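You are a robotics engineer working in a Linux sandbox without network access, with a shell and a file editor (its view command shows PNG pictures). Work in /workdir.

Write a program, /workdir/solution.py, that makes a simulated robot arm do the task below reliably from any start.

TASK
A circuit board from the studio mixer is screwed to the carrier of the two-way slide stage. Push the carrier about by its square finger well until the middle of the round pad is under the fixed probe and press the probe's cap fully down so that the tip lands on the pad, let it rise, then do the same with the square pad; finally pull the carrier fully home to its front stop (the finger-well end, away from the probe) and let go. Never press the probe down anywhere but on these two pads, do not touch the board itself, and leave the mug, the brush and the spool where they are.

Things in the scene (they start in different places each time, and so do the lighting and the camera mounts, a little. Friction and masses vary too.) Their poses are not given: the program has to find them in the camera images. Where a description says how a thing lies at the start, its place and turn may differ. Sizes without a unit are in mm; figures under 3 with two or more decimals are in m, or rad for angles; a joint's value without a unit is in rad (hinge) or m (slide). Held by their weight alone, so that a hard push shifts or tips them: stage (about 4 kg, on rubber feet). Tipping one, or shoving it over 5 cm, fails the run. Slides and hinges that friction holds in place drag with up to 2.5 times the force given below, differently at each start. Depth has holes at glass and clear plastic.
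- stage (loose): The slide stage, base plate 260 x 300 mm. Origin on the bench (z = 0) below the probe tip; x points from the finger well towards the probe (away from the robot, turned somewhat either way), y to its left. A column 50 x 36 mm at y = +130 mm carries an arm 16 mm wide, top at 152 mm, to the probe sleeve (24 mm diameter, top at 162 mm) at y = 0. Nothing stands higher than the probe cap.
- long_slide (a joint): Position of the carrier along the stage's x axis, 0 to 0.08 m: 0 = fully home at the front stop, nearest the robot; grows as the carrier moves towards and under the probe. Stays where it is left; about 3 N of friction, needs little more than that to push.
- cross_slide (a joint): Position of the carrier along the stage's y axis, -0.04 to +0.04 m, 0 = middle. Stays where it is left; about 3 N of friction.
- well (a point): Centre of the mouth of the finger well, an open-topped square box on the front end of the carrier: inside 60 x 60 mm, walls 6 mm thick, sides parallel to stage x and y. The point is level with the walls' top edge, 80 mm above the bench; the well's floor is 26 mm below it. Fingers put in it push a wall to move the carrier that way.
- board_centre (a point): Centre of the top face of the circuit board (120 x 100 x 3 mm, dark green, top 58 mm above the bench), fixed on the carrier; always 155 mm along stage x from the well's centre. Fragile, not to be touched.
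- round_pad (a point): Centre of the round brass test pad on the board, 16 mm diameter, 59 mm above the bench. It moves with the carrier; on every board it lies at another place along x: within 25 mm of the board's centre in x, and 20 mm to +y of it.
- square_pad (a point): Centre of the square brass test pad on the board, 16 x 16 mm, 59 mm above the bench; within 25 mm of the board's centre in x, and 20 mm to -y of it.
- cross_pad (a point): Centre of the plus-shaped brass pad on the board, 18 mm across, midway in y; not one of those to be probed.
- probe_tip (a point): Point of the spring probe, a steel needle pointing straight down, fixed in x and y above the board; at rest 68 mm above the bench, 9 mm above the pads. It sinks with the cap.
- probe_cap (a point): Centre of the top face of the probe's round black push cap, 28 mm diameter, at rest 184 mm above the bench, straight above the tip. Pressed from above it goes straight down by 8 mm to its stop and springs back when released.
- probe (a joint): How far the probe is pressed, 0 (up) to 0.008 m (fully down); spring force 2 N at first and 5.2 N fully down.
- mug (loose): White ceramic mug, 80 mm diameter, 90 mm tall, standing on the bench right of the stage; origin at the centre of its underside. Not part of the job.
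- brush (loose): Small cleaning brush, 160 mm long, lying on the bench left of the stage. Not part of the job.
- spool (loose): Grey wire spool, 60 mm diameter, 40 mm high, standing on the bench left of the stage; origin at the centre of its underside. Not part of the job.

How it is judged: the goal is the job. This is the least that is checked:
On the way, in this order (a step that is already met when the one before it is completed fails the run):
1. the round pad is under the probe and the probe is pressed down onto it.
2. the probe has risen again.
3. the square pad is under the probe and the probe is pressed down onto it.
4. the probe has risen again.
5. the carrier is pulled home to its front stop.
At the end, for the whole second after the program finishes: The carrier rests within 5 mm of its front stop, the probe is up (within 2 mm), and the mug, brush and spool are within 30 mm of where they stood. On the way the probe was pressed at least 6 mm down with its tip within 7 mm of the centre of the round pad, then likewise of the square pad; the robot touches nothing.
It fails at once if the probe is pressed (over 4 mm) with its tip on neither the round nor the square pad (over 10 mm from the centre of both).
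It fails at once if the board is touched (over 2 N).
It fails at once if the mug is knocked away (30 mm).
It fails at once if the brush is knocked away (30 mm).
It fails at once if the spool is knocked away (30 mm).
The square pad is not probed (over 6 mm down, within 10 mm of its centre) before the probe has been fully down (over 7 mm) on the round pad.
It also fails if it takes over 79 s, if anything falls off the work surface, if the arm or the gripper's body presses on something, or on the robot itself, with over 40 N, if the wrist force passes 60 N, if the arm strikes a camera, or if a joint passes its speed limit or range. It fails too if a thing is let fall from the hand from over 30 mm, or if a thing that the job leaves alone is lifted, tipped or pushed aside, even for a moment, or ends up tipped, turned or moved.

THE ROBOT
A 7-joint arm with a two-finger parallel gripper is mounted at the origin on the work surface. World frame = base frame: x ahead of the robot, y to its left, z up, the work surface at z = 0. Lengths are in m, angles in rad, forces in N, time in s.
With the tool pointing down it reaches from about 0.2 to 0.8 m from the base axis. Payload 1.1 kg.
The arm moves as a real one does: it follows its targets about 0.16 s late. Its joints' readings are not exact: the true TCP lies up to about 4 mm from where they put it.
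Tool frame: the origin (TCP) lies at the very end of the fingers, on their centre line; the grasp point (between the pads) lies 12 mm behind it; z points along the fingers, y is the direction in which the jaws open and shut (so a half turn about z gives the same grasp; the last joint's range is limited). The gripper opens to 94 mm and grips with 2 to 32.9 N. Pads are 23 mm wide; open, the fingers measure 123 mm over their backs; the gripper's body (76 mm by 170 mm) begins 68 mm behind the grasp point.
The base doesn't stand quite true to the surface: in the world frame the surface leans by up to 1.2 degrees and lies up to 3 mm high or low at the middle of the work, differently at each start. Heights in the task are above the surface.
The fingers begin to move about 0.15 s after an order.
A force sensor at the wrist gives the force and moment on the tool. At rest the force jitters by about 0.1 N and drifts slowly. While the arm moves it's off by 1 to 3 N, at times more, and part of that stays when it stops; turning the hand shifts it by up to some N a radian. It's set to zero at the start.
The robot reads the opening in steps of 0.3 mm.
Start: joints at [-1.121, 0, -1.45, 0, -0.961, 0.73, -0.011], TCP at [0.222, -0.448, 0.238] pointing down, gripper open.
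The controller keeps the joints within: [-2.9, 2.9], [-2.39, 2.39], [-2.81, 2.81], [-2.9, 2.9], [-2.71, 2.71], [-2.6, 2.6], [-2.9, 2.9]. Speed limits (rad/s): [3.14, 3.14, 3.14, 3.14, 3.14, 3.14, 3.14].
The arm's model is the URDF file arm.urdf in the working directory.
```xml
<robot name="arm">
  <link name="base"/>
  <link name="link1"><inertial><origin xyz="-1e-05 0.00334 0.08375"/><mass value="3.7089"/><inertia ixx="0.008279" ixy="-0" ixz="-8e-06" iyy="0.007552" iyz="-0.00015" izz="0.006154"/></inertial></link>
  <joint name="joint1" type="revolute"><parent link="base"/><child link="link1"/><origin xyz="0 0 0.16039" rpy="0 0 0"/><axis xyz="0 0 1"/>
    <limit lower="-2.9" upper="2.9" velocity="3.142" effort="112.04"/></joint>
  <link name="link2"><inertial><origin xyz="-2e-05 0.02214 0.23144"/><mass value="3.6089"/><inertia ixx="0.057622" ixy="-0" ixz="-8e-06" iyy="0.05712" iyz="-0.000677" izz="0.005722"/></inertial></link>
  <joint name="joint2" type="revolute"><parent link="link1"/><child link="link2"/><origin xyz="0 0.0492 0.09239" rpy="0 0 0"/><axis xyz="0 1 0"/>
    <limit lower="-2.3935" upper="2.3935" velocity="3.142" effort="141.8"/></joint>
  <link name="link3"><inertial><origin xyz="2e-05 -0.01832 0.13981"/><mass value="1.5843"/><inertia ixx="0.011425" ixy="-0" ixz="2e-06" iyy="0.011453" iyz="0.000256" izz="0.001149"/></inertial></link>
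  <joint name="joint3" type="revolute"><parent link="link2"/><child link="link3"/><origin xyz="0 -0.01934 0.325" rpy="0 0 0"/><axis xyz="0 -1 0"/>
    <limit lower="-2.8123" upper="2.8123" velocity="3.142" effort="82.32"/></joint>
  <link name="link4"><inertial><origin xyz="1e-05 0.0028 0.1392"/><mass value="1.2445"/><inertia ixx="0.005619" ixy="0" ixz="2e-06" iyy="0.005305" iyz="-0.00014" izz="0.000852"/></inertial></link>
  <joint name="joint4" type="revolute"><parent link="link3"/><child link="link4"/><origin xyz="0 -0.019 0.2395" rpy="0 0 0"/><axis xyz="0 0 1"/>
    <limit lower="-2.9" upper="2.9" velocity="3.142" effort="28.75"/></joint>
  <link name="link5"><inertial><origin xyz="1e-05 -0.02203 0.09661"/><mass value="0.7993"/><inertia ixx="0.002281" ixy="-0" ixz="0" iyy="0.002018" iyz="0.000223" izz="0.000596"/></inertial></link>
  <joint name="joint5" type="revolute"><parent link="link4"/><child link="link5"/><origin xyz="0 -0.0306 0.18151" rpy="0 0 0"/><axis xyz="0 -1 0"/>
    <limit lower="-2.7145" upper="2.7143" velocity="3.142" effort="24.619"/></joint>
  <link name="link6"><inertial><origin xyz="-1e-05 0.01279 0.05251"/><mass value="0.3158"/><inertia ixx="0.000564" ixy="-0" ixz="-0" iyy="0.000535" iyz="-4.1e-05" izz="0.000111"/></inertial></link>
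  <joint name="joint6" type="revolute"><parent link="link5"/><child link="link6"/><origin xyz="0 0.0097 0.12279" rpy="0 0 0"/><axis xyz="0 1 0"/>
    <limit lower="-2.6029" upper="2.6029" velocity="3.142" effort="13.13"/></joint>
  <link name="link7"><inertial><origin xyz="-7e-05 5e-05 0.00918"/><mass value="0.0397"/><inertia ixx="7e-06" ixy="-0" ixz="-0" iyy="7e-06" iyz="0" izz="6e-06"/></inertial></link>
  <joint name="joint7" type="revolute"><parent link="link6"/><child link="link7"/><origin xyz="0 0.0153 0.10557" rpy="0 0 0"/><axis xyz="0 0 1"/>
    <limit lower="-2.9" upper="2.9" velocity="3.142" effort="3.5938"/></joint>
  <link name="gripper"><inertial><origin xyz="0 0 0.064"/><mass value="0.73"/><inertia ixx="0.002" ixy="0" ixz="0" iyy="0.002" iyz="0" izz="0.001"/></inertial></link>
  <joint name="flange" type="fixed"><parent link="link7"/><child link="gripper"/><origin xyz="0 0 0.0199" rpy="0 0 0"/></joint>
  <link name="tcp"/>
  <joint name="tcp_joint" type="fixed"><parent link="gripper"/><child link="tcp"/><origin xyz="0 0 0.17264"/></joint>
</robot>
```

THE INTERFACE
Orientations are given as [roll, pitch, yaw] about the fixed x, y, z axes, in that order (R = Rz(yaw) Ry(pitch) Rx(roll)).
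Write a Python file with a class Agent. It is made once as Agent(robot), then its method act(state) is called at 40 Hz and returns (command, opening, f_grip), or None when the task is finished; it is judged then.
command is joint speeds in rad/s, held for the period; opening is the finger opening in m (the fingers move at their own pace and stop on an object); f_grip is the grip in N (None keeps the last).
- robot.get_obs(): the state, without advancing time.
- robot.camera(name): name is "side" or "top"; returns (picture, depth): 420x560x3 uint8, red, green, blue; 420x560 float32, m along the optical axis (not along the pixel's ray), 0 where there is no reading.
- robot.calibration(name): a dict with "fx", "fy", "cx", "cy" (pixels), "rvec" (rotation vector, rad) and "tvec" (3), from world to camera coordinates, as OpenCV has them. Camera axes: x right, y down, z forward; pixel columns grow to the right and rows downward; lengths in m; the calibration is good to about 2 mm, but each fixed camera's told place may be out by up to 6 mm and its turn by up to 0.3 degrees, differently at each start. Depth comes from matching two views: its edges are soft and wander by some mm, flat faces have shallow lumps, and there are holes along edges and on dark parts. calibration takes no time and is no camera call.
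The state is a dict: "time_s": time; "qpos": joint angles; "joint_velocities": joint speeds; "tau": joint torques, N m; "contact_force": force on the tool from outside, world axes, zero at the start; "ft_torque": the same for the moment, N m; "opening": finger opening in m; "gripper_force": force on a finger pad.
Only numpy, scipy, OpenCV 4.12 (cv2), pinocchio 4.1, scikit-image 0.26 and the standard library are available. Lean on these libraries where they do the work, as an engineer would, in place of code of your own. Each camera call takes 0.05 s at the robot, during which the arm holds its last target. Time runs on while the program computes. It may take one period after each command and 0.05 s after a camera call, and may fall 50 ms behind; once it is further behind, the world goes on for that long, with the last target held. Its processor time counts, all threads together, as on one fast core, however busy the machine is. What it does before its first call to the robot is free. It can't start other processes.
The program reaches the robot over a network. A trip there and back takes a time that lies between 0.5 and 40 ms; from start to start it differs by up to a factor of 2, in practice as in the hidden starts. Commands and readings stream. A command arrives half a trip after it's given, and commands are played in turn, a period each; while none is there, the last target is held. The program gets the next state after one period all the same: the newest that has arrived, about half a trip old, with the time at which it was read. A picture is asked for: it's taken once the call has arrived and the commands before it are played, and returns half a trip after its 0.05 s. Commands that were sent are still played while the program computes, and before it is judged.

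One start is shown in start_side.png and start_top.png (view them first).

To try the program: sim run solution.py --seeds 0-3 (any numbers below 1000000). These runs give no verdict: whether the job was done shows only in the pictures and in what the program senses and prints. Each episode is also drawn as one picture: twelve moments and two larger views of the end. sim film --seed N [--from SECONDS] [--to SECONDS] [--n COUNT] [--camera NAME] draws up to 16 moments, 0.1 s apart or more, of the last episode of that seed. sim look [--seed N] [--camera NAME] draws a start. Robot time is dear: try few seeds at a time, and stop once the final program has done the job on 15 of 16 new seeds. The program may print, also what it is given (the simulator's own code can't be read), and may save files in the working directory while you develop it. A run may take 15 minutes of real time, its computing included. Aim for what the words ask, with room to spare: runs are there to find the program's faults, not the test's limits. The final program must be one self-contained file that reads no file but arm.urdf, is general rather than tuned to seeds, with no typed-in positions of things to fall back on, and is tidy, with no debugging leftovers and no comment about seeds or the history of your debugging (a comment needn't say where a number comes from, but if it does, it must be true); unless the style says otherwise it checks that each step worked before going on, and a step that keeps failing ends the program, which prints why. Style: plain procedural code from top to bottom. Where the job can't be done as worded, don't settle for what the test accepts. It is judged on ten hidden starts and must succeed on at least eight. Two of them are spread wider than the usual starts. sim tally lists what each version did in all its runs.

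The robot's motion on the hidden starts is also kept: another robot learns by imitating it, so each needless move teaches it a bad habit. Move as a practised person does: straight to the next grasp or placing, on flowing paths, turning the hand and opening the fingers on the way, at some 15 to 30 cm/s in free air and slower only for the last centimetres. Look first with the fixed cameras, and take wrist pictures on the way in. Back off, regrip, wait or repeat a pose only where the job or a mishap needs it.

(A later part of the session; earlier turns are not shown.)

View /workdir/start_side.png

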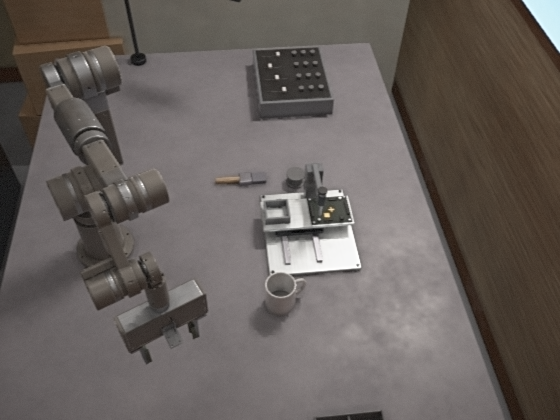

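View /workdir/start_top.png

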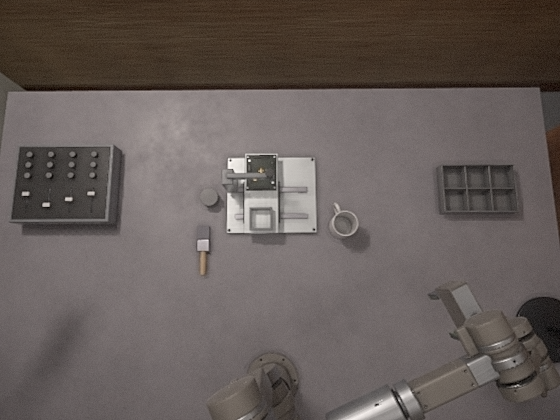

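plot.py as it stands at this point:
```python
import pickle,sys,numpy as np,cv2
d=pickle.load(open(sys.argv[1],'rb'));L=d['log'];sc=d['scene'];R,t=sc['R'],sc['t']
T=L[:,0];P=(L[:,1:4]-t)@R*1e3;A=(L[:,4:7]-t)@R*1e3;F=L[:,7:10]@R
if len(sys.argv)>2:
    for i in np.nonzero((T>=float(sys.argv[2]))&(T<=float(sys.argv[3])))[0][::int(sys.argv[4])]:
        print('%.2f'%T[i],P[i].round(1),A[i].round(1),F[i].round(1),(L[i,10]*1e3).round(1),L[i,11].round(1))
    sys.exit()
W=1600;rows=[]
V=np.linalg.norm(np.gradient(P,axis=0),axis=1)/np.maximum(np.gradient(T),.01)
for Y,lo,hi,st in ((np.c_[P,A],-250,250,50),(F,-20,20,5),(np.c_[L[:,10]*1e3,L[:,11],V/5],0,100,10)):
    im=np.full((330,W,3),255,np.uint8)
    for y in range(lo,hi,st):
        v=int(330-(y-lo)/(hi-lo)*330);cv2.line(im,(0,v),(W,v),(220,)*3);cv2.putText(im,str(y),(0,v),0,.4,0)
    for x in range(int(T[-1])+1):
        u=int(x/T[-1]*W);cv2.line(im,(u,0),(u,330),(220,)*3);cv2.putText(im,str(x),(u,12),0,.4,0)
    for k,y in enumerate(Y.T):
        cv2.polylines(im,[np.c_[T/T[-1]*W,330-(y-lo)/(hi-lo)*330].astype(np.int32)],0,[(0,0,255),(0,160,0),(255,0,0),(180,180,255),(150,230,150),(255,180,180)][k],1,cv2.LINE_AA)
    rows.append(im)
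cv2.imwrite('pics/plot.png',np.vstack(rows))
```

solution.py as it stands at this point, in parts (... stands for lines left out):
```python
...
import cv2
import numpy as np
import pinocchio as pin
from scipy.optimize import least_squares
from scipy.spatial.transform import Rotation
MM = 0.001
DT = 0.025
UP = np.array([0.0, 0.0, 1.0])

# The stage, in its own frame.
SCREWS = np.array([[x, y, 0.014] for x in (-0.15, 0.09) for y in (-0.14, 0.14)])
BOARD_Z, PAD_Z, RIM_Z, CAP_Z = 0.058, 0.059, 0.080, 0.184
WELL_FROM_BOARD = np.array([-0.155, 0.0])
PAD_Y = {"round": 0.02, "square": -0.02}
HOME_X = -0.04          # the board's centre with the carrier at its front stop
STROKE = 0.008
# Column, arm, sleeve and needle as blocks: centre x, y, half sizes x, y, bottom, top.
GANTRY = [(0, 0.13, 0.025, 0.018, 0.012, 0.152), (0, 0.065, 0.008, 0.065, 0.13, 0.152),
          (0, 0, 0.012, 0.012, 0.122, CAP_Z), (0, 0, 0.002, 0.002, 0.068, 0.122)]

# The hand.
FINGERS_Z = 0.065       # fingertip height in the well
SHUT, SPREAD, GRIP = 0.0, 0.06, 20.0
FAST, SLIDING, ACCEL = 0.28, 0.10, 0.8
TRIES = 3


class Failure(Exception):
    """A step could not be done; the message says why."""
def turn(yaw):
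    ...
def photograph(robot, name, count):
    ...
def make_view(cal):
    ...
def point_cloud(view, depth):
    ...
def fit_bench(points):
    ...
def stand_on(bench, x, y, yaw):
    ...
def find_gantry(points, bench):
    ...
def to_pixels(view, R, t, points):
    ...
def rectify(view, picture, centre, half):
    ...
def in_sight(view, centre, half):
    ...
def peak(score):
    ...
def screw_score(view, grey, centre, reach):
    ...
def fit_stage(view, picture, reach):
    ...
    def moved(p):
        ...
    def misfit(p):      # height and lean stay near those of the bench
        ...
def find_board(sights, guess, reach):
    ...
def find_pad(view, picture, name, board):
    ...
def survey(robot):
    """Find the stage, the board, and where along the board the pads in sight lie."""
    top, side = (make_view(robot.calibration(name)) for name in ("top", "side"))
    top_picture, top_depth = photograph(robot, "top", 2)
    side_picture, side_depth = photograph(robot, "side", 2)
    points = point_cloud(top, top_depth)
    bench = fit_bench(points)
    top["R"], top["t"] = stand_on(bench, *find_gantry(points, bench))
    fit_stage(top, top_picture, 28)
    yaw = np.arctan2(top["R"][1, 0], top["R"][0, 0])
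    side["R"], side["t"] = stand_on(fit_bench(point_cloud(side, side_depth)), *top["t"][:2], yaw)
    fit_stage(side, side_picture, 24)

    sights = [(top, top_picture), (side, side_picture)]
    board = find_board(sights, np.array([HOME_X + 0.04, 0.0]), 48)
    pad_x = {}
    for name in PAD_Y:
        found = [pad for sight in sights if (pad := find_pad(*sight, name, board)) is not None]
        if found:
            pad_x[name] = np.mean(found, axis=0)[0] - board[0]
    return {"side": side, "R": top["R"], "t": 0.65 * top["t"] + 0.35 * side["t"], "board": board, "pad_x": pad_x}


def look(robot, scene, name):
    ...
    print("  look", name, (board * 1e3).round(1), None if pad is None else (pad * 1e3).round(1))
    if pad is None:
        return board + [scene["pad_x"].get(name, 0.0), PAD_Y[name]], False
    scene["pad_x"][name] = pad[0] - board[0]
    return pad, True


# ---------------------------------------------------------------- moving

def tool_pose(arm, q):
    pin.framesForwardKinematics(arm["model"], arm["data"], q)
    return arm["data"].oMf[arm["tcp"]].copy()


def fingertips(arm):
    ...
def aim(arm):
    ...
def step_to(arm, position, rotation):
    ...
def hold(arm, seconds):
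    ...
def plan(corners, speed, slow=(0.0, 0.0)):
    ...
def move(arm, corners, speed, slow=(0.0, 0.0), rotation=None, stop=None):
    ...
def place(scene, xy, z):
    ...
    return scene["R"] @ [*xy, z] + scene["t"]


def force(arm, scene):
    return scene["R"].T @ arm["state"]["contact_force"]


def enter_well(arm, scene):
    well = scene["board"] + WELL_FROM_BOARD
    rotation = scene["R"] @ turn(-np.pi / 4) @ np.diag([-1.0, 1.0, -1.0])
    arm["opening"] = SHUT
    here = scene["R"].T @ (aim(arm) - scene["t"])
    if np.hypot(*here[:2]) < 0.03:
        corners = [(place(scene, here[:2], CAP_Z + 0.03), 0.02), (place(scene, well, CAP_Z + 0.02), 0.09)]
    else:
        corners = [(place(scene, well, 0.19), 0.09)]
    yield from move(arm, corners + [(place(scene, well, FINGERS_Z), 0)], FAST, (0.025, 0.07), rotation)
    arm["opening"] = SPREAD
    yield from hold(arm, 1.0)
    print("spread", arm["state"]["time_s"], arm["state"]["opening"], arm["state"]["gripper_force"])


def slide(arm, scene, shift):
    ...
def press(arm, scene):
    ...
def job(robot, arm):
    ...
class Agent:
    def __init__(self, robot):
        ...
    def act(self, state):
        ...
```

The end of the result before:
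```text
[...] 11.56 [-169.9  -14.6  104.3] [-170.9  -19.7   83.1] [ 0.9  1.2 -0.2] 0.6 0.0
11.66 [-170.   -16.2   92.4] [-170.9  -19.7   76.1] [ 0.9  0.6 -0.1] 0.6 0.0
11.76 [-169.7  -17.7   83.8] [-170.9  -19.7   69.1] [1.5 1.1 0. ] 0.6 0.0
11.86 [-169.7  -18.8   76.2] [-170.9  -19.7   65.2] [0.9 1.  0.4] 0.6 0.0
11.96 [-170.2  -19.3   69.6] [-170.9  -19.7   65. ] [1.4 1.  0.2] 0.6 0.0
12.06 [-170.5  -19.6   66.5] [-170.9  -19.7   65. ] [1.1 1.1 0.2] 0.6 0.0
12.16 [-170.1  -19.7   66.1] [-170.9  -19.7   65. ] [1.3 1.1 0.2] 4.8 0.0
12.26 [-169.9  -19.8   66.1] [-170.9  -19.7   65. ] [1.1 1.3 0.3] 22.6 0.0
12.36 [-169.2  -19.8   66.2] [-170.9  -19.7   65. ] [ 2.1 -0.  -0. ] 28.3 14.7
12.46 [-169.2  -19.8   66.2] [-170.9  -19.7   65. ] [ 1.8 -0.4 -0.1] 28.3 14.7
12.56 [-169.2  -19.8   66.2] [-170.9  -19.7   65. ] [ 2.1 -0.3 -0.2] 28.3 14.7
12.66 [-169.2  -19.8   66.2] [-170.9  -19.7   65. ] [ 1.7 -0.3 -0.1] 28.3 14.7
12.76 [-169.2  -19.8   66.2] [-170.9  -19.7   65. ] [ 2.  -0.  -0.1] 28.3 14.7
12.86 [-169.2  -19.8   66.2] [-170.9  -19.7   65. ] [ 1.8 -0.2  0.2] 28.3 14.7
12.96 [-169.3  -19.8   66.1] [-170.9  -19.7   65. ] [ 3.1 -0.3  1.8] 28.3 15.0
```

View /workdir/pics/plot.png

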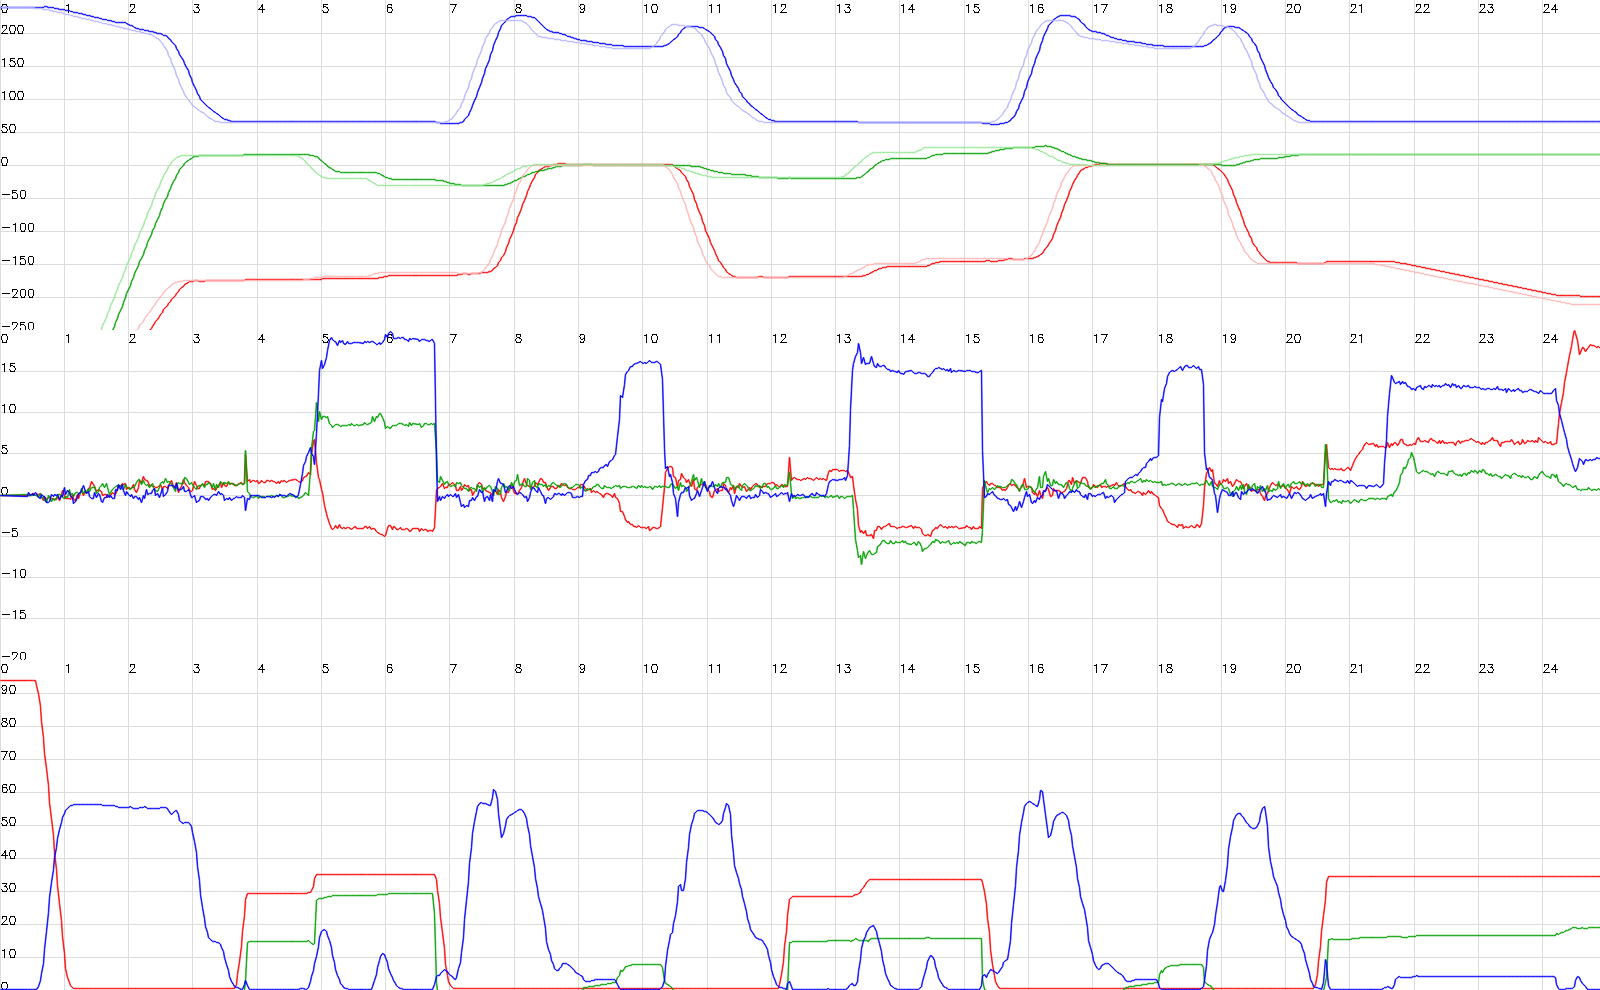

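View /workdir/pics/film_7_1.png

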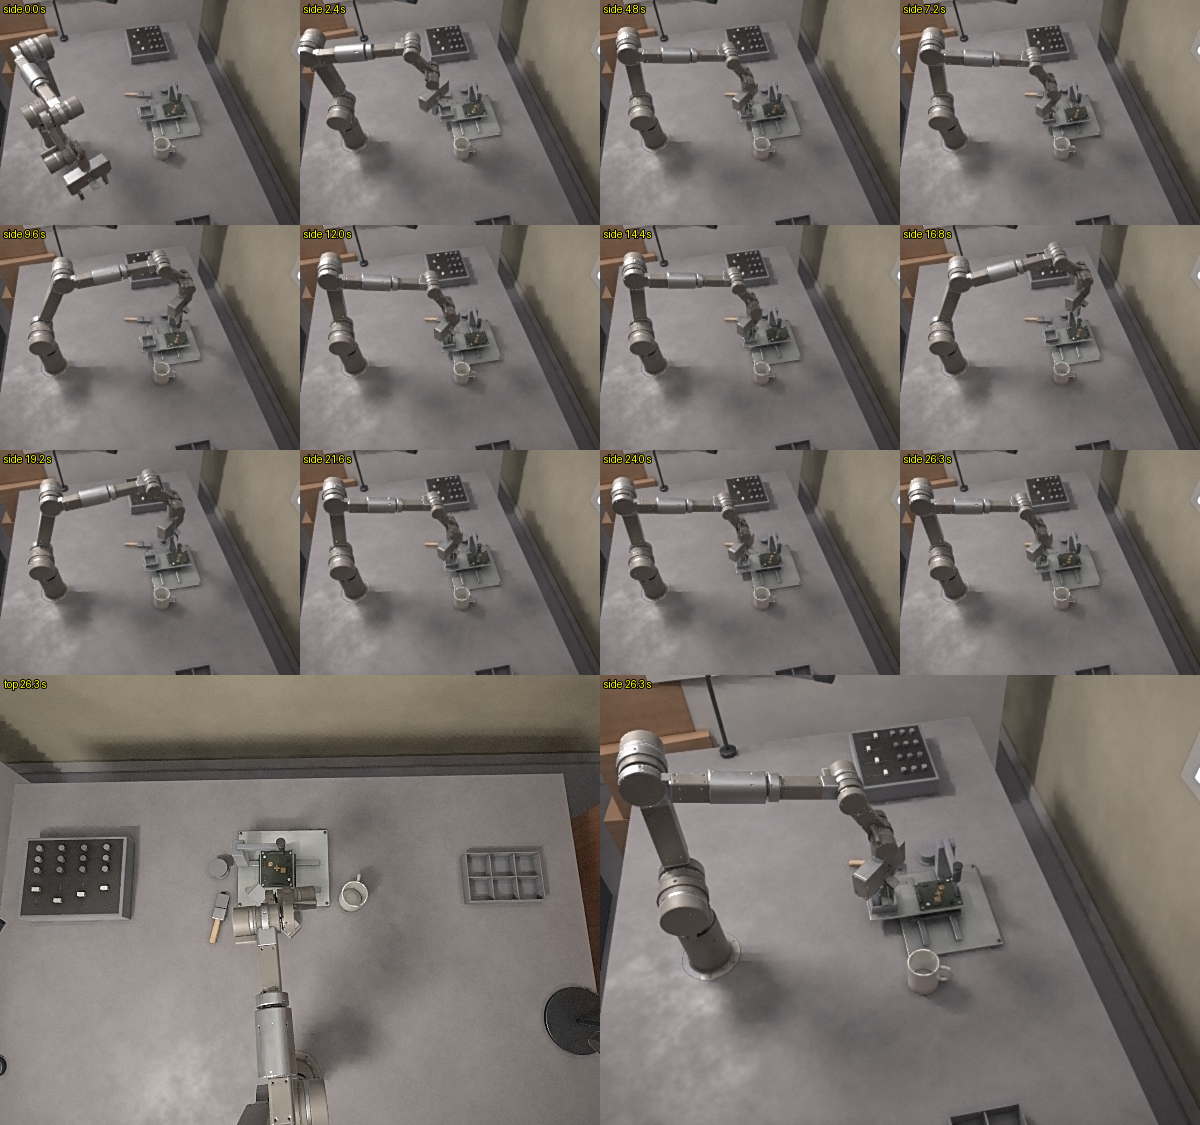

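```bash
cd /workdir; python - <<'E'
s=open('solution.py').read()
a=s.index('def look(');b=s.index('# ---------------------------------------------------------------- moving')
s=s[:a]+'''def look(robot, scene):
    """Take a side picture and update the board's place from it."""
    scene["picture"], _ = photograph(robot, "side", 1)
    scene["board"] = find_board([(scene["side"], scene["picture"])], scene["board"], 20) + [0, 0.0015]


def locate(scene, name):
    """A pad's place in the last picture; if it is hidden there, its place on the board as seen before."""
    pad = find_pad(scene["side"], scene["picture"], name, scene["board"])
    print("  look", name, (scene["board"] * 1e3).round(1), None if pad is None else (pad * 1e3).round(1))
    if pad is not None:
        scene["pad_x"][name] = pad[0] - scene["board"][0]
    elif name in scene["pad_x"]:
        pad = scene["board"] + [scene["pad_x"][name], PAD_Y[name]]
    return pad


def cap_has_risen(scene, before):
    """Whether the cap, as it was in the picture before the press, now fits better up than down."""
    cap = rectify(scene["side"], before, UP * CAP_Z, (15, 15))
    up, down = (cv2.matchTemplate(rectify(scene["side"], scene["picture"], UP * z, (15, 15)), cap,
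                                  cv2.TM_CCOEFF_NORMED).max() for z in (CAP_Z, CAP_Z - STROKE))
    print("  cap", up, down)
    return up > down


'''+s[b:]
a=s.index('def enter_well(');b=s.index('class Agent')
s=s[:a]+'''def in_stage(scene, point):
    return scene["R"].T @ (point - scene["t"])


def take_well(robot, arm, scene, via):
    """Go into the well with shut fingers, spread them against its side walls and look at the board."""
    rotation = scene["R"] @ np.diag([-1.0, 1.0, -1.0])
    for _ in range(TRIES):
        well = scene["board"] + WELL_FROM_BOARD
        arm["opening"] = SHUT
        corners = via + [(place(scene, well, CAP_Z + 0.01 if via else 0.17), 0.08), (place(scene, well, FINGERS_Z), 0)]
        blocked = yield from move(arm, corners, FAST, (0.02, 0.07), rotation, stop=lambda: (
            in_stage(scene, fingertips(arm))[2] < RIM_Z + 0.02 and force(arm, scene)[2] > 8))
        if not blocked:
            arm["opening"] = SPREAD
            yield from wait(arm, lambda: arm["state"]["gripper_force"] > 8 and arm["state"]["opening"] > 0.02, 1.0)
            yield from hold(arm, 0.05)
            print("spread", arm["state"]["time_s"], arm["state"]["opening"], arm["state"]["gripper_force"])
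            if 0.02 < arm["state"]["opening"] < SPREAD - 0.005:
                look(robot, scene)
                # The fingers have centred the well across: that ties the cameras' frame to the arm's.
                across = in_stage(scene, fingertips(arm))[1] - scene["board"][1]
                print("  across", across)
                scene["t"] = scene["t"] + across * scene["R"][:, 1]
                return
        yield from let_go(arm)
        yield from move(arm, [(aim(arm) + UP * 0.05, 0)], FAST)
        look(robot, scene)
        via = []
    raise Failure("the fingers do not get a hold in the well")


def let_go(arm):
    """Shut the fingers, and take the strain off the arm so that it does not spring against a wall."""
    arm["opening"] = SHUT
    start, strain = tool_pose(arm, arm["q"]), fingertips(arm) - aim(arm)
    for u in np.linspace(0, 1, 7)[1:]:
        yield step_to(arm, start.translation + strain * u * u * (3 - 2 * u), start.rotation)
    if not (yield from wait(arm, lambda: arm["state"]["gripper_force"] < 3, 1.0)):
        raise Failure("the fingers do not let go of the well")


def slide(arm, scene, shift, finished):
    """Push the carrier by shift until finished(way left) is true.

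    The arm gives under the slides' drag, so the hand is steered on its measured place, allowing for the
    commands still to take effect. It yields vertically so as not to bear on the carrier.
    """
    goal = in_stage(scene, fingertips(arm))[:2] + shift
    rotation = tool_pose(arm, arm["q"]).rotation
    sent = [in_stage(scene, aim(arm))] * round(LAG / DT)
    velocity = np.zeros(3)
    for _ in range(round(4.0 / DT)):
        left = goal - in_stage(scene, fingertips(arm))[:2]
        if finished(left):
            break
        if np.linalg.norm(force(arm, scene)[:2]) > 25:
            raise Failure("the carrier is stuck")
        due = left - (sent[-1] - sent[-round(LAG / DT)])[:2]
        wanted = 8 * due + 0.015 * np.tanh(left / MM)
        wanted *= SLIDING / max(SLIDING, np.linalg.norm(wanted))
        rise = 0.0004 * force(arm, scene)[2] - 0.5 * (sent[-1] - sent[0])[2]
        velocity += np.clip([*wanted, rise] - velocity, -ACCEL * DT, ACCEL * DT)
        sent.append(sent[-1] + velocity * DT)
        yield step_to(arm, place(scene, sent[-1][:2], sent[-1][2]), rotation)
    scene["board"] = scene["board"] + shift - left


def align(robot, arm, scene, name):
    """Bring the middle of a pad under the probe."""
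    pad = locate(scene, name)
    for _ in range(TRIES + 1):
        # A pad not yet seen lies behind the probe; bringing its line under the tip shows it.
        shift = -pad if pad is not None else np.array([0, -scene["board"][1] - PAD_Y[name]])
        yield from slide(arm, scene, shift, lambda left: abs(left).max() < 0.8 * MM)
        look(robot, scene)
        pad = locate(scene, name)
        if pad is not None and np.linalg.norm(pad) < ALIGNED:
            return
    raise Failure(f"the {name} pad " + ("is not in sight" if pad is None else "does not come under the probe"))


def press(arm, scene):
    """Go over to the cap and press it down to its stop."""
    above, bottom = CAP_Z + 0.028, CAP_Z - STROKE
    for _ in range(TRIES):
        doubt = scene["height_doubt"]
        corners = [(place(scene, in_stage(scene, aim(arm))[:2], above), 0.08), (place(scene, (0, 0), above), 0.022),
                   (place(scene, (0, 0), bottom - 0.012), 0)]
        yield from move(arm, corners, FAST, (0.012 + STROKE + doubt, 0.022), stop=lambda: (
            in_stage(scene, fingertips(arm))[2] < CAP_Z + 0.01 and force(arm, scene)[2] > 7.5))
        firm = yield from wait(arm, lambda: force(arm, scene)[2] > 10, 0.4)
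        yield from hold(arm, 0.1)
        error = in_stage(scene, fingertips(arm))[2] - bottom
        print("press", arm["state"]["time_s"], firm, in_stage(scene, fingertips(arm)).round(4), force(arm, scene).round(1))
        if firm and abs(error) < doubt + 0.002:
            scene["t"], scene["height_doubt"] = scene["t"] + error * UP, 0.002
            return
    yield from move(arm, [(place(scene, (0, 0), above), 0)], FAST)
    raise Failure("the probe's cap does not go down to its stop")


def pull_home(robot, arm, scene):
    """Pull the carrier to its front stop, and on until the stop is felt."""
    beyond = 0.008
    for _ in range(TRIES):
        drag = []

        def at_stop(left):
            if -left[0] > beyond + 0.003 or not drag:
                drag.append(force(arm, scene)[0])
            return -left[0] < beyond + 0.003 and force(arm, scene)[0] > max(drag[-6:]) + 3

        yield from slide(arm, scene, np.array([HOME_X - beyond - scene["board"][0], 0]), at_stop)
        look(robot, scene)
        print("home", arm["state"]["time_s"], scene["board"])
        if scene["board"][0] < HOME_X + 0.0025:
            return
    raise Failure("the carrier does not come home")


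def job(robot, arm):
    scene = arm["scene"] = survey(robot)
    print(scene["t"], scene["board"], scene["pad_x"])
    yield from take_well(robot, arm, scene, [])
    for name in ("round", "square"):
        yield from align(robot, arm, scene, name)
        before = scene["picture"]
        yield from let_go(arm)
        yield from press(arm, scene)
        yield from take_well(robot, arm, scene, [(place(scene, (0, 0), CAP_Z + 0.025), 0.02)])
        if not cap_has_risen(scene, before):
            raise Failure("the probe has not risen")
        locate(scene, name)
    yield from pull_home(robot, arm, scene)
    yield from let_go(arm)
    yield from move(arm, [(aim(arm) + UP * 0.06, 0)], FAST)
    yield from hold(arm, LAG)
    look(robot, scene)
    locate(scene, "round")
    if scene["board"][0] > HOME_X + 0.004:
        raise Failure("the carrier has not stayed home")
    print("Done: both pads probed and the carrier is home.")


'''+s[b:]
s=s.replace('''def plan(''','''def wait(arm, condition, seconds):
    """Hold still until condition() is true, for seconds at most; return whether it is."""
    for _ in range(round(seconds / DT)):
        if condition():
            return True
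        yield from hold(arm, DT)
    return False


def plan(''')
s=s.replace('"board": board, "pad_x": pad_x}','"height_doubt": 0.009,\n            "board": board, "pad_x": pad_x}')
s=s.replace('HOME_X = -0.04 ','HOME_X = -0.045').replace('TRIES = 3','LAG = 0.2               # from a command to its effect in the readings, s\nALIGNED = 0.002\nTRIES = 3').replace('FINGERS_Z = 0.065','FINGERS_Z = 0.066').replace('0.0, 0.06, 20.0','0.0, 0.06, 25.0')
open('solution.py','w').write(s)
E
cat solution.py devtail.py > dev.py; sim run dev.py --seeds 2;  python plot.py data/run_396573.pkl; python plot.py data/run_396573.pkl 2.5 23 4
```

View /workdir/pics/plot.png

```text
seed 2: ran (19.27 s, 0.17 s of it while the program computed)
  peaks (forces smoothed over 0.04 s; joint_speed as a share of its limit): {'wrist_N': 19.58, 'joint_speed': 0.26}
  printed:
    [ 6.44774046e-01 -1.07838061e-02 -2.84987628e-04] [0.00307135 0.02710328] {'round': np.float64(-0.016511770009994507), 'square': np.float64(-0.02268368772417307)}
    spread 3.9667 0.030992 25.028015353988415
      across -0.005204483006109605
      look round [ 3.6 33.2] None
      look round [ 16.9 -19.1] [-0.1 -0.4]
    press 7.8167 True [0.0008 0.0005 0.1763] [-5.   0.4 16.9]
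    spread 9.9667 0.030992 25.040249347298516
      across 2.8923121968945503e-05
      cap 0.99925 0.7925995
      look round [ 16.9 -19.3] [ 0.1 -0.7]
      look square [ 16.9 -19.3] [ -6.3 -39.7]
      look square [23.6 19.4] [ 0.5 -0.7]
    press 13.4 True [0.0008 0.0008 0.176 ] [-4.1 -0.8 17. ]
    spread 15.55 0.030992 25.038464480213065
      across 0.0002981152494947459
      cap 0.9994101 0.7853958
      look square [23.6 20.5] [0.6 0.4]
    home 16.5833 [-0.0447784   0.01942678]
      look round [-45.4  20.2] [-61.8  39.9]
    Done: both pads probed and the carrier is home.
    /workdir/data/run_396573.pkl
seed 2 drawn, picture: /workdir/pics/film_8_2.png
1 run
2.52 [-147.3 -109.4  187.6] [-147.9  -56.   180.6] [-0.2  0.4  0.2] 0.6 0.0
2.62 [-148.4  -81.8  184.2] [-149.2  -28.5  175.6] [-0.4  0.7  0.1] 0.6 0.0
2.72 [-149.3  -54.1  180.6] [-150.3   -3.   164.6] [-0.5  0.7 -0.5] 0.6 0.0
2.82 [-150.1  -26.9  174. ] [-151.2   16.9  145.4] [-0.6 -0.2 -0.3] 0.6 0.0
2.92 [-151.7   -3.3  161. ] [-151.7   28.   121. ] [-0.6  1.3  0.6] 0.6 0.0
3.02 [-152.1   14.9  141.5] [-151.9   31.5  100.3] [-0.3  0.7 -0.3] 0.6 0.0
3.12 [-150.4   26.6  122.4] [-151.9   32.    87.4] [-0.   1.6  0.3] 0.6 0.0
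3.22 [-150.8   30.2  103.1] [-151.9   32.    79.8] [ 0.2  0.1 -0.5] 0.6 0.0
3.32 [-151.5   31.1   89.5] [-151.9   32.    72.8] [0.1 0.4 0. ] 0.6 0.0
3.42 [-151.1   31.8   80.7] [-151.9   32.    67.1] [-0.   0.7 -0.1] 0.6 0.0
3.52 [-151.    32.1   73.5] [-151.9   32.    65.7] [0.2 1.2 0.2] 0.6 0.0
3.62 [-151.4   32.    68.6] [-151.9   32.    65.7] [-0.1  0.4  0.2] 0.6 0.0
3.72 [-151.4   32.2   67.1] [-151.9   32.    65.7] [-0.2  0.3  0.1] 0.6 0.0
3.82 [-151.2   32.4   67. ] [-151.9   32.    65.7] [-0.3  0.5  0.4] 13.1 0.0
3.92 [-151.2   32.6   66.9] [-151.9   32.    65.7] [-1.8  7.   2.9] 31.0 25.1
4.07 [-151.2   32.8   66.9] [-150.2   29.    65.8] [ 0.2 -0.6  3.2] 31.0 25.0
4.17 [-151.2   32.8   66.9] [-147.8   19.7   65.9] [-0.2 -1.   3.3] 31.0 25.0
4.27 [-151.1   32.4   66.6] [-145.2   10.    66.4] [-4.1  8.3 15.6] 31.0 25.2
4.37 [-149.2   26.6   66.6] [-142.6    0.4   66.9] [-4.8  7.5 14.1] 31.0 25.2
4.47 [-146.7   17.4   66.7] [-140.2   -9.3   67.4] [-5.1  7.9 12.6] 31.0 25.2
4.57 [-144.2    7.5   66.8] [-137.6  -19.    67.8] [-4.3  8.1 11.1] 31.0 25.2
4.67 [-141.7   -2.4   66.8] [-136.   -25.    68.1] [-4.4  7.6 10.3] 31.0 25.2
4.77 [-139.6  -11.2   66.8] [-135.3  -27.7   68.4] [-4.2  7.   8.8] 31.0 25.2
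4.87 [-138.2  -16.7   66.9] [-135.6  -29.3   68.6] [-4.1  6.5  8.2] 31.0 25.1
4.97 [-137.6  -19.7   66.9] [-136.4  -29.    68.6] [-4.1  6.2  7.8] 31.0 25.1
5.12 [-137.6  -21.2   66.9] [-137.5  -20.4   67. ] [-1.9  5.6  6.2] 31.0 25.1
5.22 [-137.7  -21.1   66.9] [-137.6  -19.7   66.9] [-0.3  3.5  6. ] 31.0 25.1
5.32 [-137.7  -20.8   66.7] [-137.6  -19.7   66.9] [ 0.6 -4.4  8.6] 30.7 4.0
5.42 [-138.9  -20.3   64.9] [-137.6  -19.7   67.8] [-1.   0.6 -0.1] 17.0 0.0
5.52 [-139.2  -20.1   64.5] [-137.6  -19.7   74.8] [-0.6  0.5 -0. ] 2.7 0.0
5.62 [-138.9  -19.6   66.9] [-137.6  -19.7   89.8] [-0.1  0.6 -0. ] 0.6 0.0
5.72 [-139.8  -20.1   74.4] [-137.6  -19.7  112.7] [ 0.2  0.4 -0.8] 0.6 0.0
5.82 [-139.3  -19.5   92.9] [-137.2  -19.6  140.4] [-0.1  0.8 -1.3] 0.6 0.0
5.92 [-137.8  -18.7  119.5] [-132.1  -18.9  167.3] [-0.1 -0.3 -0.1] 0.6 0.0
6.02 [-135.9  -16.8  147.6] [-120.2  -17.2  188.5] [-0.7  0.4 -0.3] 0.6 0.0
6.12 [-130.1  -13.2  174.5] [-101.3  -14.6  202.9] [-1.1  0.4  0.4] 0.6 0.0
6.22 [-116.9  -10.   197.8] [-76.  -11.  210.3] [-0.2  0.7  0.7] 0.6 0.0
6.32 [-98.6  -7.8 211.1] [-48.4  -7.1 211.7] [-1.   0.5  0.6] 0.6 0.0
6.42 [-73.3  -3.9 217.1] [-23.9  -3.7 211.6] [-0.5  0.5  0. ] 0.6 0.0
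6.52 [-4.740e+01 -2.000e-01  2.181e+02] [ -7.7  -1.4 207.5] [0.3 0.3 0.1] 0.6 0.0
6.62 [-25.4   2.8 216.4] [ -1.1  -0.5 197.7] [ 0.5 -0.1 -0.2] 0.6 0.0
6.72 [-11.4   4.7 210. ] [-1.000e-01 -3.000e-01  1.922e+02] [ 0.7  1.6 -0.6] 0.6 0.0
6.82 [ -5.9   4.  201.3] [ -0.   -0.3 189.9] [ 0.4  1.5 -0.2] 0.6 0.0
6.92 [ -2.6   3.  197.3] [  0.   -0.3 187.7] [-0.1  0.7  0.3] 0.6 0.0
7.02 [  0.3   2.7 196. ] [  0.   -0.3 185.5] [0.  0.6 0.6] 0.6 0.0
7.12 [  1.2   2.  193. ] [  0.   -0.3 183.3] [-0.   0.8  0.4] 0.6 0.0
7.22 [  0.8   1.  188.7] [  0.   -0.3 181.1] [-0.5  0.8  0.1] 0.6 0.0
7.32 [  0.6   0.3 185. ] [  0.   -0.3 178.9] [-0.8  0.  -0.1] 0.6 0.0
7.42 [7.000e-01 1.000e-01 1.826e+02] [  0.   -0.3 176.7] [-0.9  1.5  2.1] 0.6 1.1
7.52 [7.000e-01 1.000e-01 1.805e+02] [  0.   -0.3 174.5] [-1.5  1.6  2.9] 0.6 1.5
7.62 [7.000e-01 1.000e-01 1.782e+02] [  0.   -0.3 172.3] [-1.6  1.5  4.2] 0.6 2.0
7.72 [8.000e-01 1.000e-01 1.761e+02] [  0.   -0.3 170.7] [-2.9  1.6 12.1] 0.6 6.6
7.82 [8.00e-01 1.00e-01 1.76e+02] [  0.   -0.3 170.7] [-5.   0.4 16.9] 0.6 8.4
7.92 [9.00e-01 1.00e-01 1.76e+02] [  0.   -0.3 172.6] [-6.  -0.3 18.7] 0.6 9.4
8.02 [9.000e-01 1.000e-01 1.759e+02] [  0.   -0.3 181.6] [-5.9 -0.4 18.6] 0.6 9.4
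8.12 [8.000e-01 1.000e-01 1.761e+02] [ -1.4  -0.5 196.6] [-2.7  1.8 11.1] 0.6 5.7
8.22 [6.000e-01 1.000e-01 1.802e+02] [ -9.7  -1.7 205.7] [0.8 2.7 2.2] 0.6 1.3
8.32 [ -4.1  -2.6 188.9] [-26.8  -4.  206.1] [-0.3  0.4 -1.2] 0.6 0.0
8.42 [-10.9  -5.7 201.7] [-51.4  -7.4 203.4] [1.4 0.5 0.8] 0.6 0.0
8.52 [-27.9  -8.8 204.8] [-78.7 -11.2 198.8] [0.7 0.2 0.5] 0.6 0.0
8.62 [-52.9 -12.3 202.3] [-102.9  -14.6  188.6] [-0.  -0.1 -0.7] 0.6 0.0
8.72 [-78.5 -15.4 196.8] [-120.8  -17.   172.7] [ 0.1  0.7 -0.4] 0.6 0.0
8.82 [-100.5  -17.9  185.9] [-132.5  -18.6  150.7] [-0.1  0.3  0.5] 0.6 0.0
8.92 [-116.8  -19.8  168.7] [-137.5  -19.3  124.7] [-0.5  0.6  0.3] 0.6 0.0
9.02 [-128.8  -22.3  145.5] [-138.1  -19.4  102.9] [-1.4 -0.3  0.3] 0.6 0.0
9.12 [-133.3  -23.   123.7] [-138.1  -19.4   89.1] [-0.2  0.5  0.4] 0.6 0.0
9.22 [-134.1  -22.5  105.6] [-138.1  -19.4   81.2] [ 0.2  0.8 -1.1] 0.6 0.0
9.32 [-135.2  -21.6   91.7] [-138.1  -19.4   74.2] [-0.3  0.3 -0.2] 0.6 0.0
9.42 [-136.   -20.4   82.2] [-138.1  -19.4   67.9] [-0.5  0.4  0. ] 0.6 0.0
9.52 [-136.5  -19.6   74.6] [-138.1  -19.4   66. ] [-0.2  0.1 -0.1] 0.6 0.0
9.62 [-137.3  -19.4   69.1] [-138.1  -19.4   66. ] [-0.3  0.6 -0.3] 0.6 0.0
9.72 [-137.5  -19.2   67.3] [-138.1  -19.4   66. ] [0.1 0.9 0.5] 0.6 0.0
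9.82 [-137.3  -18.9   67.2] [-138.1  -19.4   66. ] [-0.4  0.7 -0.2] 13.1 0.0
9.92 [-137.2  -19.7   67.1] [-138.1  -19.4   66. ] [-5.3 -1.2  5.8] 31.0 25.1
10.07 [-137.1  -19.6   67.1] [-136.7  -16.4   66.1] [-3.2 -1.4  4.6] 31.0 25.0
10.18 [-137.3  -19.5   66.8] [-135.    -7.    66.5] [-3.3 -5.1 19. ] 31.0 25.2
10.28 [-137.2  -16.    66.8] [-132.9    2.7   67.2] [-4.5 -6.6 17.2] 31.0 25.2
10.38 [-135.7   -7.8   66.9] [-130.6   12.5   67.8] [-4.8 -6.6 15.5] 31.0 25.2
10.47 [-133.9    1.6   66.9] [-129.1   18.7   68.2] [-4.8 -6.4 13.2] 31.0 25.1
10.57 [-132.    10.1   66.9] [-128.4   21.7   68.6] [-4.2 -5.1 12.1] 31.0 25.1
10.68 [-130.9   15.6   66.9] [-128.5   23.6   69. ] [-4.  -4.3 11.2] 31.0 25.1
10.78 [-130.6   18.6   66.9] [-128.8   24.4   69.2] [-4.  -4.8 10.1] 31.0 25.1
10.93 [-130.6   20.8   66.9] [-129.7   22.    68.1] [-2.4 -5.3  7.9] 31.0 25.1
11.03 [-130.6   21.    66.9] [-130.6   19.6   66.9] [-2.4 -4.9  7.9] 31.0 25.1
11.12 [-130.6   21.    66.8] [-130.6   19.6   66.9] [-3.3 -4.8 14.8] 31.0 25.2
11.22 [-130.3   21.2   65.6] [-130.6   19.6   67. ] [0.7 0.4 0.7] 25.3 0.0
11.32 [-131.4   20.3   64. ] [-130.6   19.6   70.3] [-0.1  0.2  0.1] 7.4 0.0
11.43 [-131.3   20.4   64.7] [-130.6   19.6   81.3] [-0.3  0.5  0. ] 0.9 0.0
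11.53 [-132.2   19.7   69.2] [-130.6   19.6  100.3] [-0.   0.7 -1.5] 0.6 0.0
11.62 [-133.8   18.8   82.5] [-130.6   19.6  126.4] [ 0.2  1.1 -1.6] 0.6 0.0
11.72 [-132.5   20.1  106. ] [-128.5   19.3  154.3] [-0.6  1.3  0.2] 0.6 0.0
11.82 [-130.3   20.8  133.9] [-119.9   18.   179.2] [-0.1  0.   0.1] 0.6 0.0
11.93 [-125.7   20.5  161.3] [-104.5   15.6  197. ] [-0.8  0.7  0.5] 0.6 0.0
12.03 [-115.1   19.6  187.3] [-82.3  12.2 207.8] [-0.8  0.7  0. ] 0.6 0.0
12.12 [-98.6  17.  206.4] [-55.3   8.1 211.8] [-0.2  1.1 -0.1] 0.6 0.0
12.22 [-76.9  12.8 215.7] [-29.4   4.2 212. ] [0.7 0.7 0.4] 0.6 0.0
12.32 [-50.9   8.8 218.8] [-11.    1.4 209.6] [-0.   0.7  0.4] 0.6 0.0
12.43 [-27.6   5.  218.1] [ -1.8  -0.  199.6] [-0.2  1.1  0.4] 0.6 0.0
12.53 [-11.2   2.3 213. ] [ -0.   -0.3 188.8] [0.9 0.1 0.4] 0.6 0.0
12.62 [-4.000e+00  2.000e-01  2.026e+02] [  0.   -0.3 184.7] [-0.3 -0.3 -0.2] 0.6 0.0
12.72 [  0.5   1.  196. ] [  0.   -0.3 182.5] [0.9 0.8 0.3] 0.6 0.0
12.82 [  1.    1.  190.7] [  0.   -0.3 180.3] [-0.5  0.8  0.5] 0.6 0.0
12.93 [  0.8   0.6 186.3] [  0.   -0.3 178.1] [-0.3  0.4  0.1] 0.6 0.0
13.03 [  0.7   0.5 182.9] [  0.   -0.3 175.9] [-0.6  0.8  2.3] 0.6 1.0
13.12 [  0.7   0.5 180.4] [  0.   -0.3 173.7] [-0.9  0.9  3.4] 0.6 1.5
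13.22 [  0.7   0.5 177.9] [  0.   -0.3 171.5] [-1.2  0.8  4.1] 0.6 2.0
13.32 [  0.8   0.5 176.1] [  0.   -0.3 170.4] [-2.9 -0.1 13.1] 0.6 6.3
13.43 [  0.8   0.5 176. ] [  0.   -0.3 170.5] [-4.4 -1.  17.8] 0.6 8.8
13.53 [  0.9   0.5 176. ] [  0.   -0.3 173.8] [-4.9 -1.2 18.7] 0.6 9.2
13.62 [  0.9   0.5 176. ] [ -0.   -0.3 184.8] [-5.  -1.2 18.7] 0.6 9.2
13.72 [  0.7   0.4 176.4] [-2.500e+00  1.000e-01  1.995e+02] [0.1 1.5 3.3] 0.6 2.2
13.82 [  0.4   0.3 182.3] [-12.8   1.6 206.4] [2.6 1.3 1.2] 0.6 0.9
13.93 [ -5.1  -2.7 191.6] [-31.8   4.4 205.4] [-0.2  0.7 -1.3] 0.6 0.0
14.03 [-13.8  -1.2 203.5] [-57.6   8.2 202.2] [0.5 0.1 0.9] 0.6 0.0
14.12 [-33.4   2.2 205.2] [-84.   12.1 195.1] [0.7 0.9 0.2] 0.6 0.0
14.22 [-58.8   6.2 201.4] [-105.6   15.3  181.9] [-0.5  0.2  0.1] 0.6 0.0
14.32 [-83.1  10.4 193.3] [-120.6   17.5  163. ] [-0.1  1.3 -0.1] 0.6 0.0
14.43 [-102.7   13.9  179.2] [-129.    18.7  138.6] [0.  0.5 0.5] 0.6 0.0
14.53 [-117.3   15.3  158.8] [-131.4   19.1  113.5] [-1.2  0.2 -0.1] 0.6 0.0
14.62 [-125.4   15.8  135.6] [-131.4   19.1   95.5] [-1.   0.7  0.3] 0.6 0.0
14.72 [-127.4   16.6  116. ] [-131.4   19.1   85.1] [-0.4  0.6  0.4] 0.6 0.0
14.82 [-128.3   17.4   99. ] [-131.4   19.1   78.1] [-0.2  0.3 -0.4] 0.6 0.0
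14.93 [-129.4   18.2   87.2] [-131.4   19.1   71.1] [-1.   0.4 -0.2] 0.6 0.0
15.03 [-129.9   19.1   78.8] [-131.4   19.1   66.4] [-0.5  0.1  0. ] 0.6 0.0
15.12 [-130.5   19.5   71.8] [-131.4   19.1   66. ] [-0.5  0.6  0.2] 0.6 0.0
15.22 [-131.1   19.5   68. ] [-131.4   19.1   66. ] [-0.1  0.7 -0.2] 0.6 0.0
15.32 [-131.    19.8   67.3] [-131.4   19.1   66. ] [-0.3  1.   0.3] 1.8 0.0
15.43 [-130.9   20.    67.3] [-131.4   19.1   66. ] [-0.1  0.9  0.2] 17.6 0.0
15.53 [-130.8   20.5   67.2] [-131.4   19.1   66. ] [-2.2  2.6  1.2] 31.0 25.1
15.68 [-130.8   20.5   67.3] [-136.4   19.1   66. ] [-1.3  1.9  0.4] 31.0 25.0
15.78 [-131.    20.6   66.9] [-146.4   19.1   66.4] [ 3.1 -1.9 16.3] 31.0 25.2
15.88 [-133.8   20.7   66.9] [-156.4   19.    66.9] [ 5.4 -2.6 13. ] 31.0 25.2
15.98 [-142.1   20.7   67. ] [-166.4   19.    67.3] [ 5.7 -2.9 11. ] 31.0 25.1
16.08 [-152.2   20.6   67. ] [-176.4   18.9   67.6] [ 4.9 -2.   9.4] 31.0 25.1
16.18 [-162.5   20.6   67.1] [-186.4   18.9   67.9] [ 5.2 -1.9  8. ] 31.0 25.1
16.28 [-172.8   20.5   67.1] [-196.4   18.9   68.1] [ 5.6 -1.7  7.1] 31.0 25.1
16.38 [-183.    20.5   67.1] [-205.5   18.9   68.3] [ 5.2 -2.3  6.9] 31.0 25.1
16.48 [-193.    20.5   67.2] [-209.7   18.9   68.4] [ 5.1 -2.   6.1] 31.0 25.1
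16.58 [-199.4   20.6   67.2] [-210.6   19.1   68.4] [14.  -4.5  1.2] 31.0 25.0
16.73 [-200.1   20.5   67.3] [-200.3   20.5   67.3] [14.4 -0.8 -1.4] 31.0 25.0
16.83 [-200.2   20.6   67.1] [-199.4   20.6   67.2] [ 9.6 -2.7  7. ] 31.0 25.1
16.93 [-200.2   21.    66.9] [-199.4   20.6   67.2] [ 2.4 -3.7  7.3] 30.7 3.0
17.03 [-202.5   21.3   64.5] [-199.4   20.6   69.1] [ 0.2  0.7 -0.9] 17.0 0.0
17.13 [-202.5   21.5   64.9] [-199.4   20.8   78.1] [-0.1  0.7 -0.6] 2.7 0.0
17.23 [-201.8   20.8   68.4] [-199.5   21.    95. ] [-0.2  1.2 -0.9] 0.6 0.0
17.33 [-201.6   19.9   78.7] [-199.5   21.3  113.2] [-0.7  1.  -0.8] 0.6 0.0
17.43 [-200.    21.    97.7] [-199.5   21.5  124. ] [-0.3  0.5 -0.7] 0.6 0.0
17.53 [-198.3   22.5  115.7] [-199.5   21.5  127.2] [-0.2  1.2  0.7] 0.6 0.0
17.63 [-198.    22.8  125.4] [-199.5   21.5  127.2] [-0.   0.4  0.6] 0.6 0.0
17.73 [-198.6   22.3  127.6] [-199.5   21.5  127.2] [-0.2  0.5 -0. ] 0.6 0.0
```

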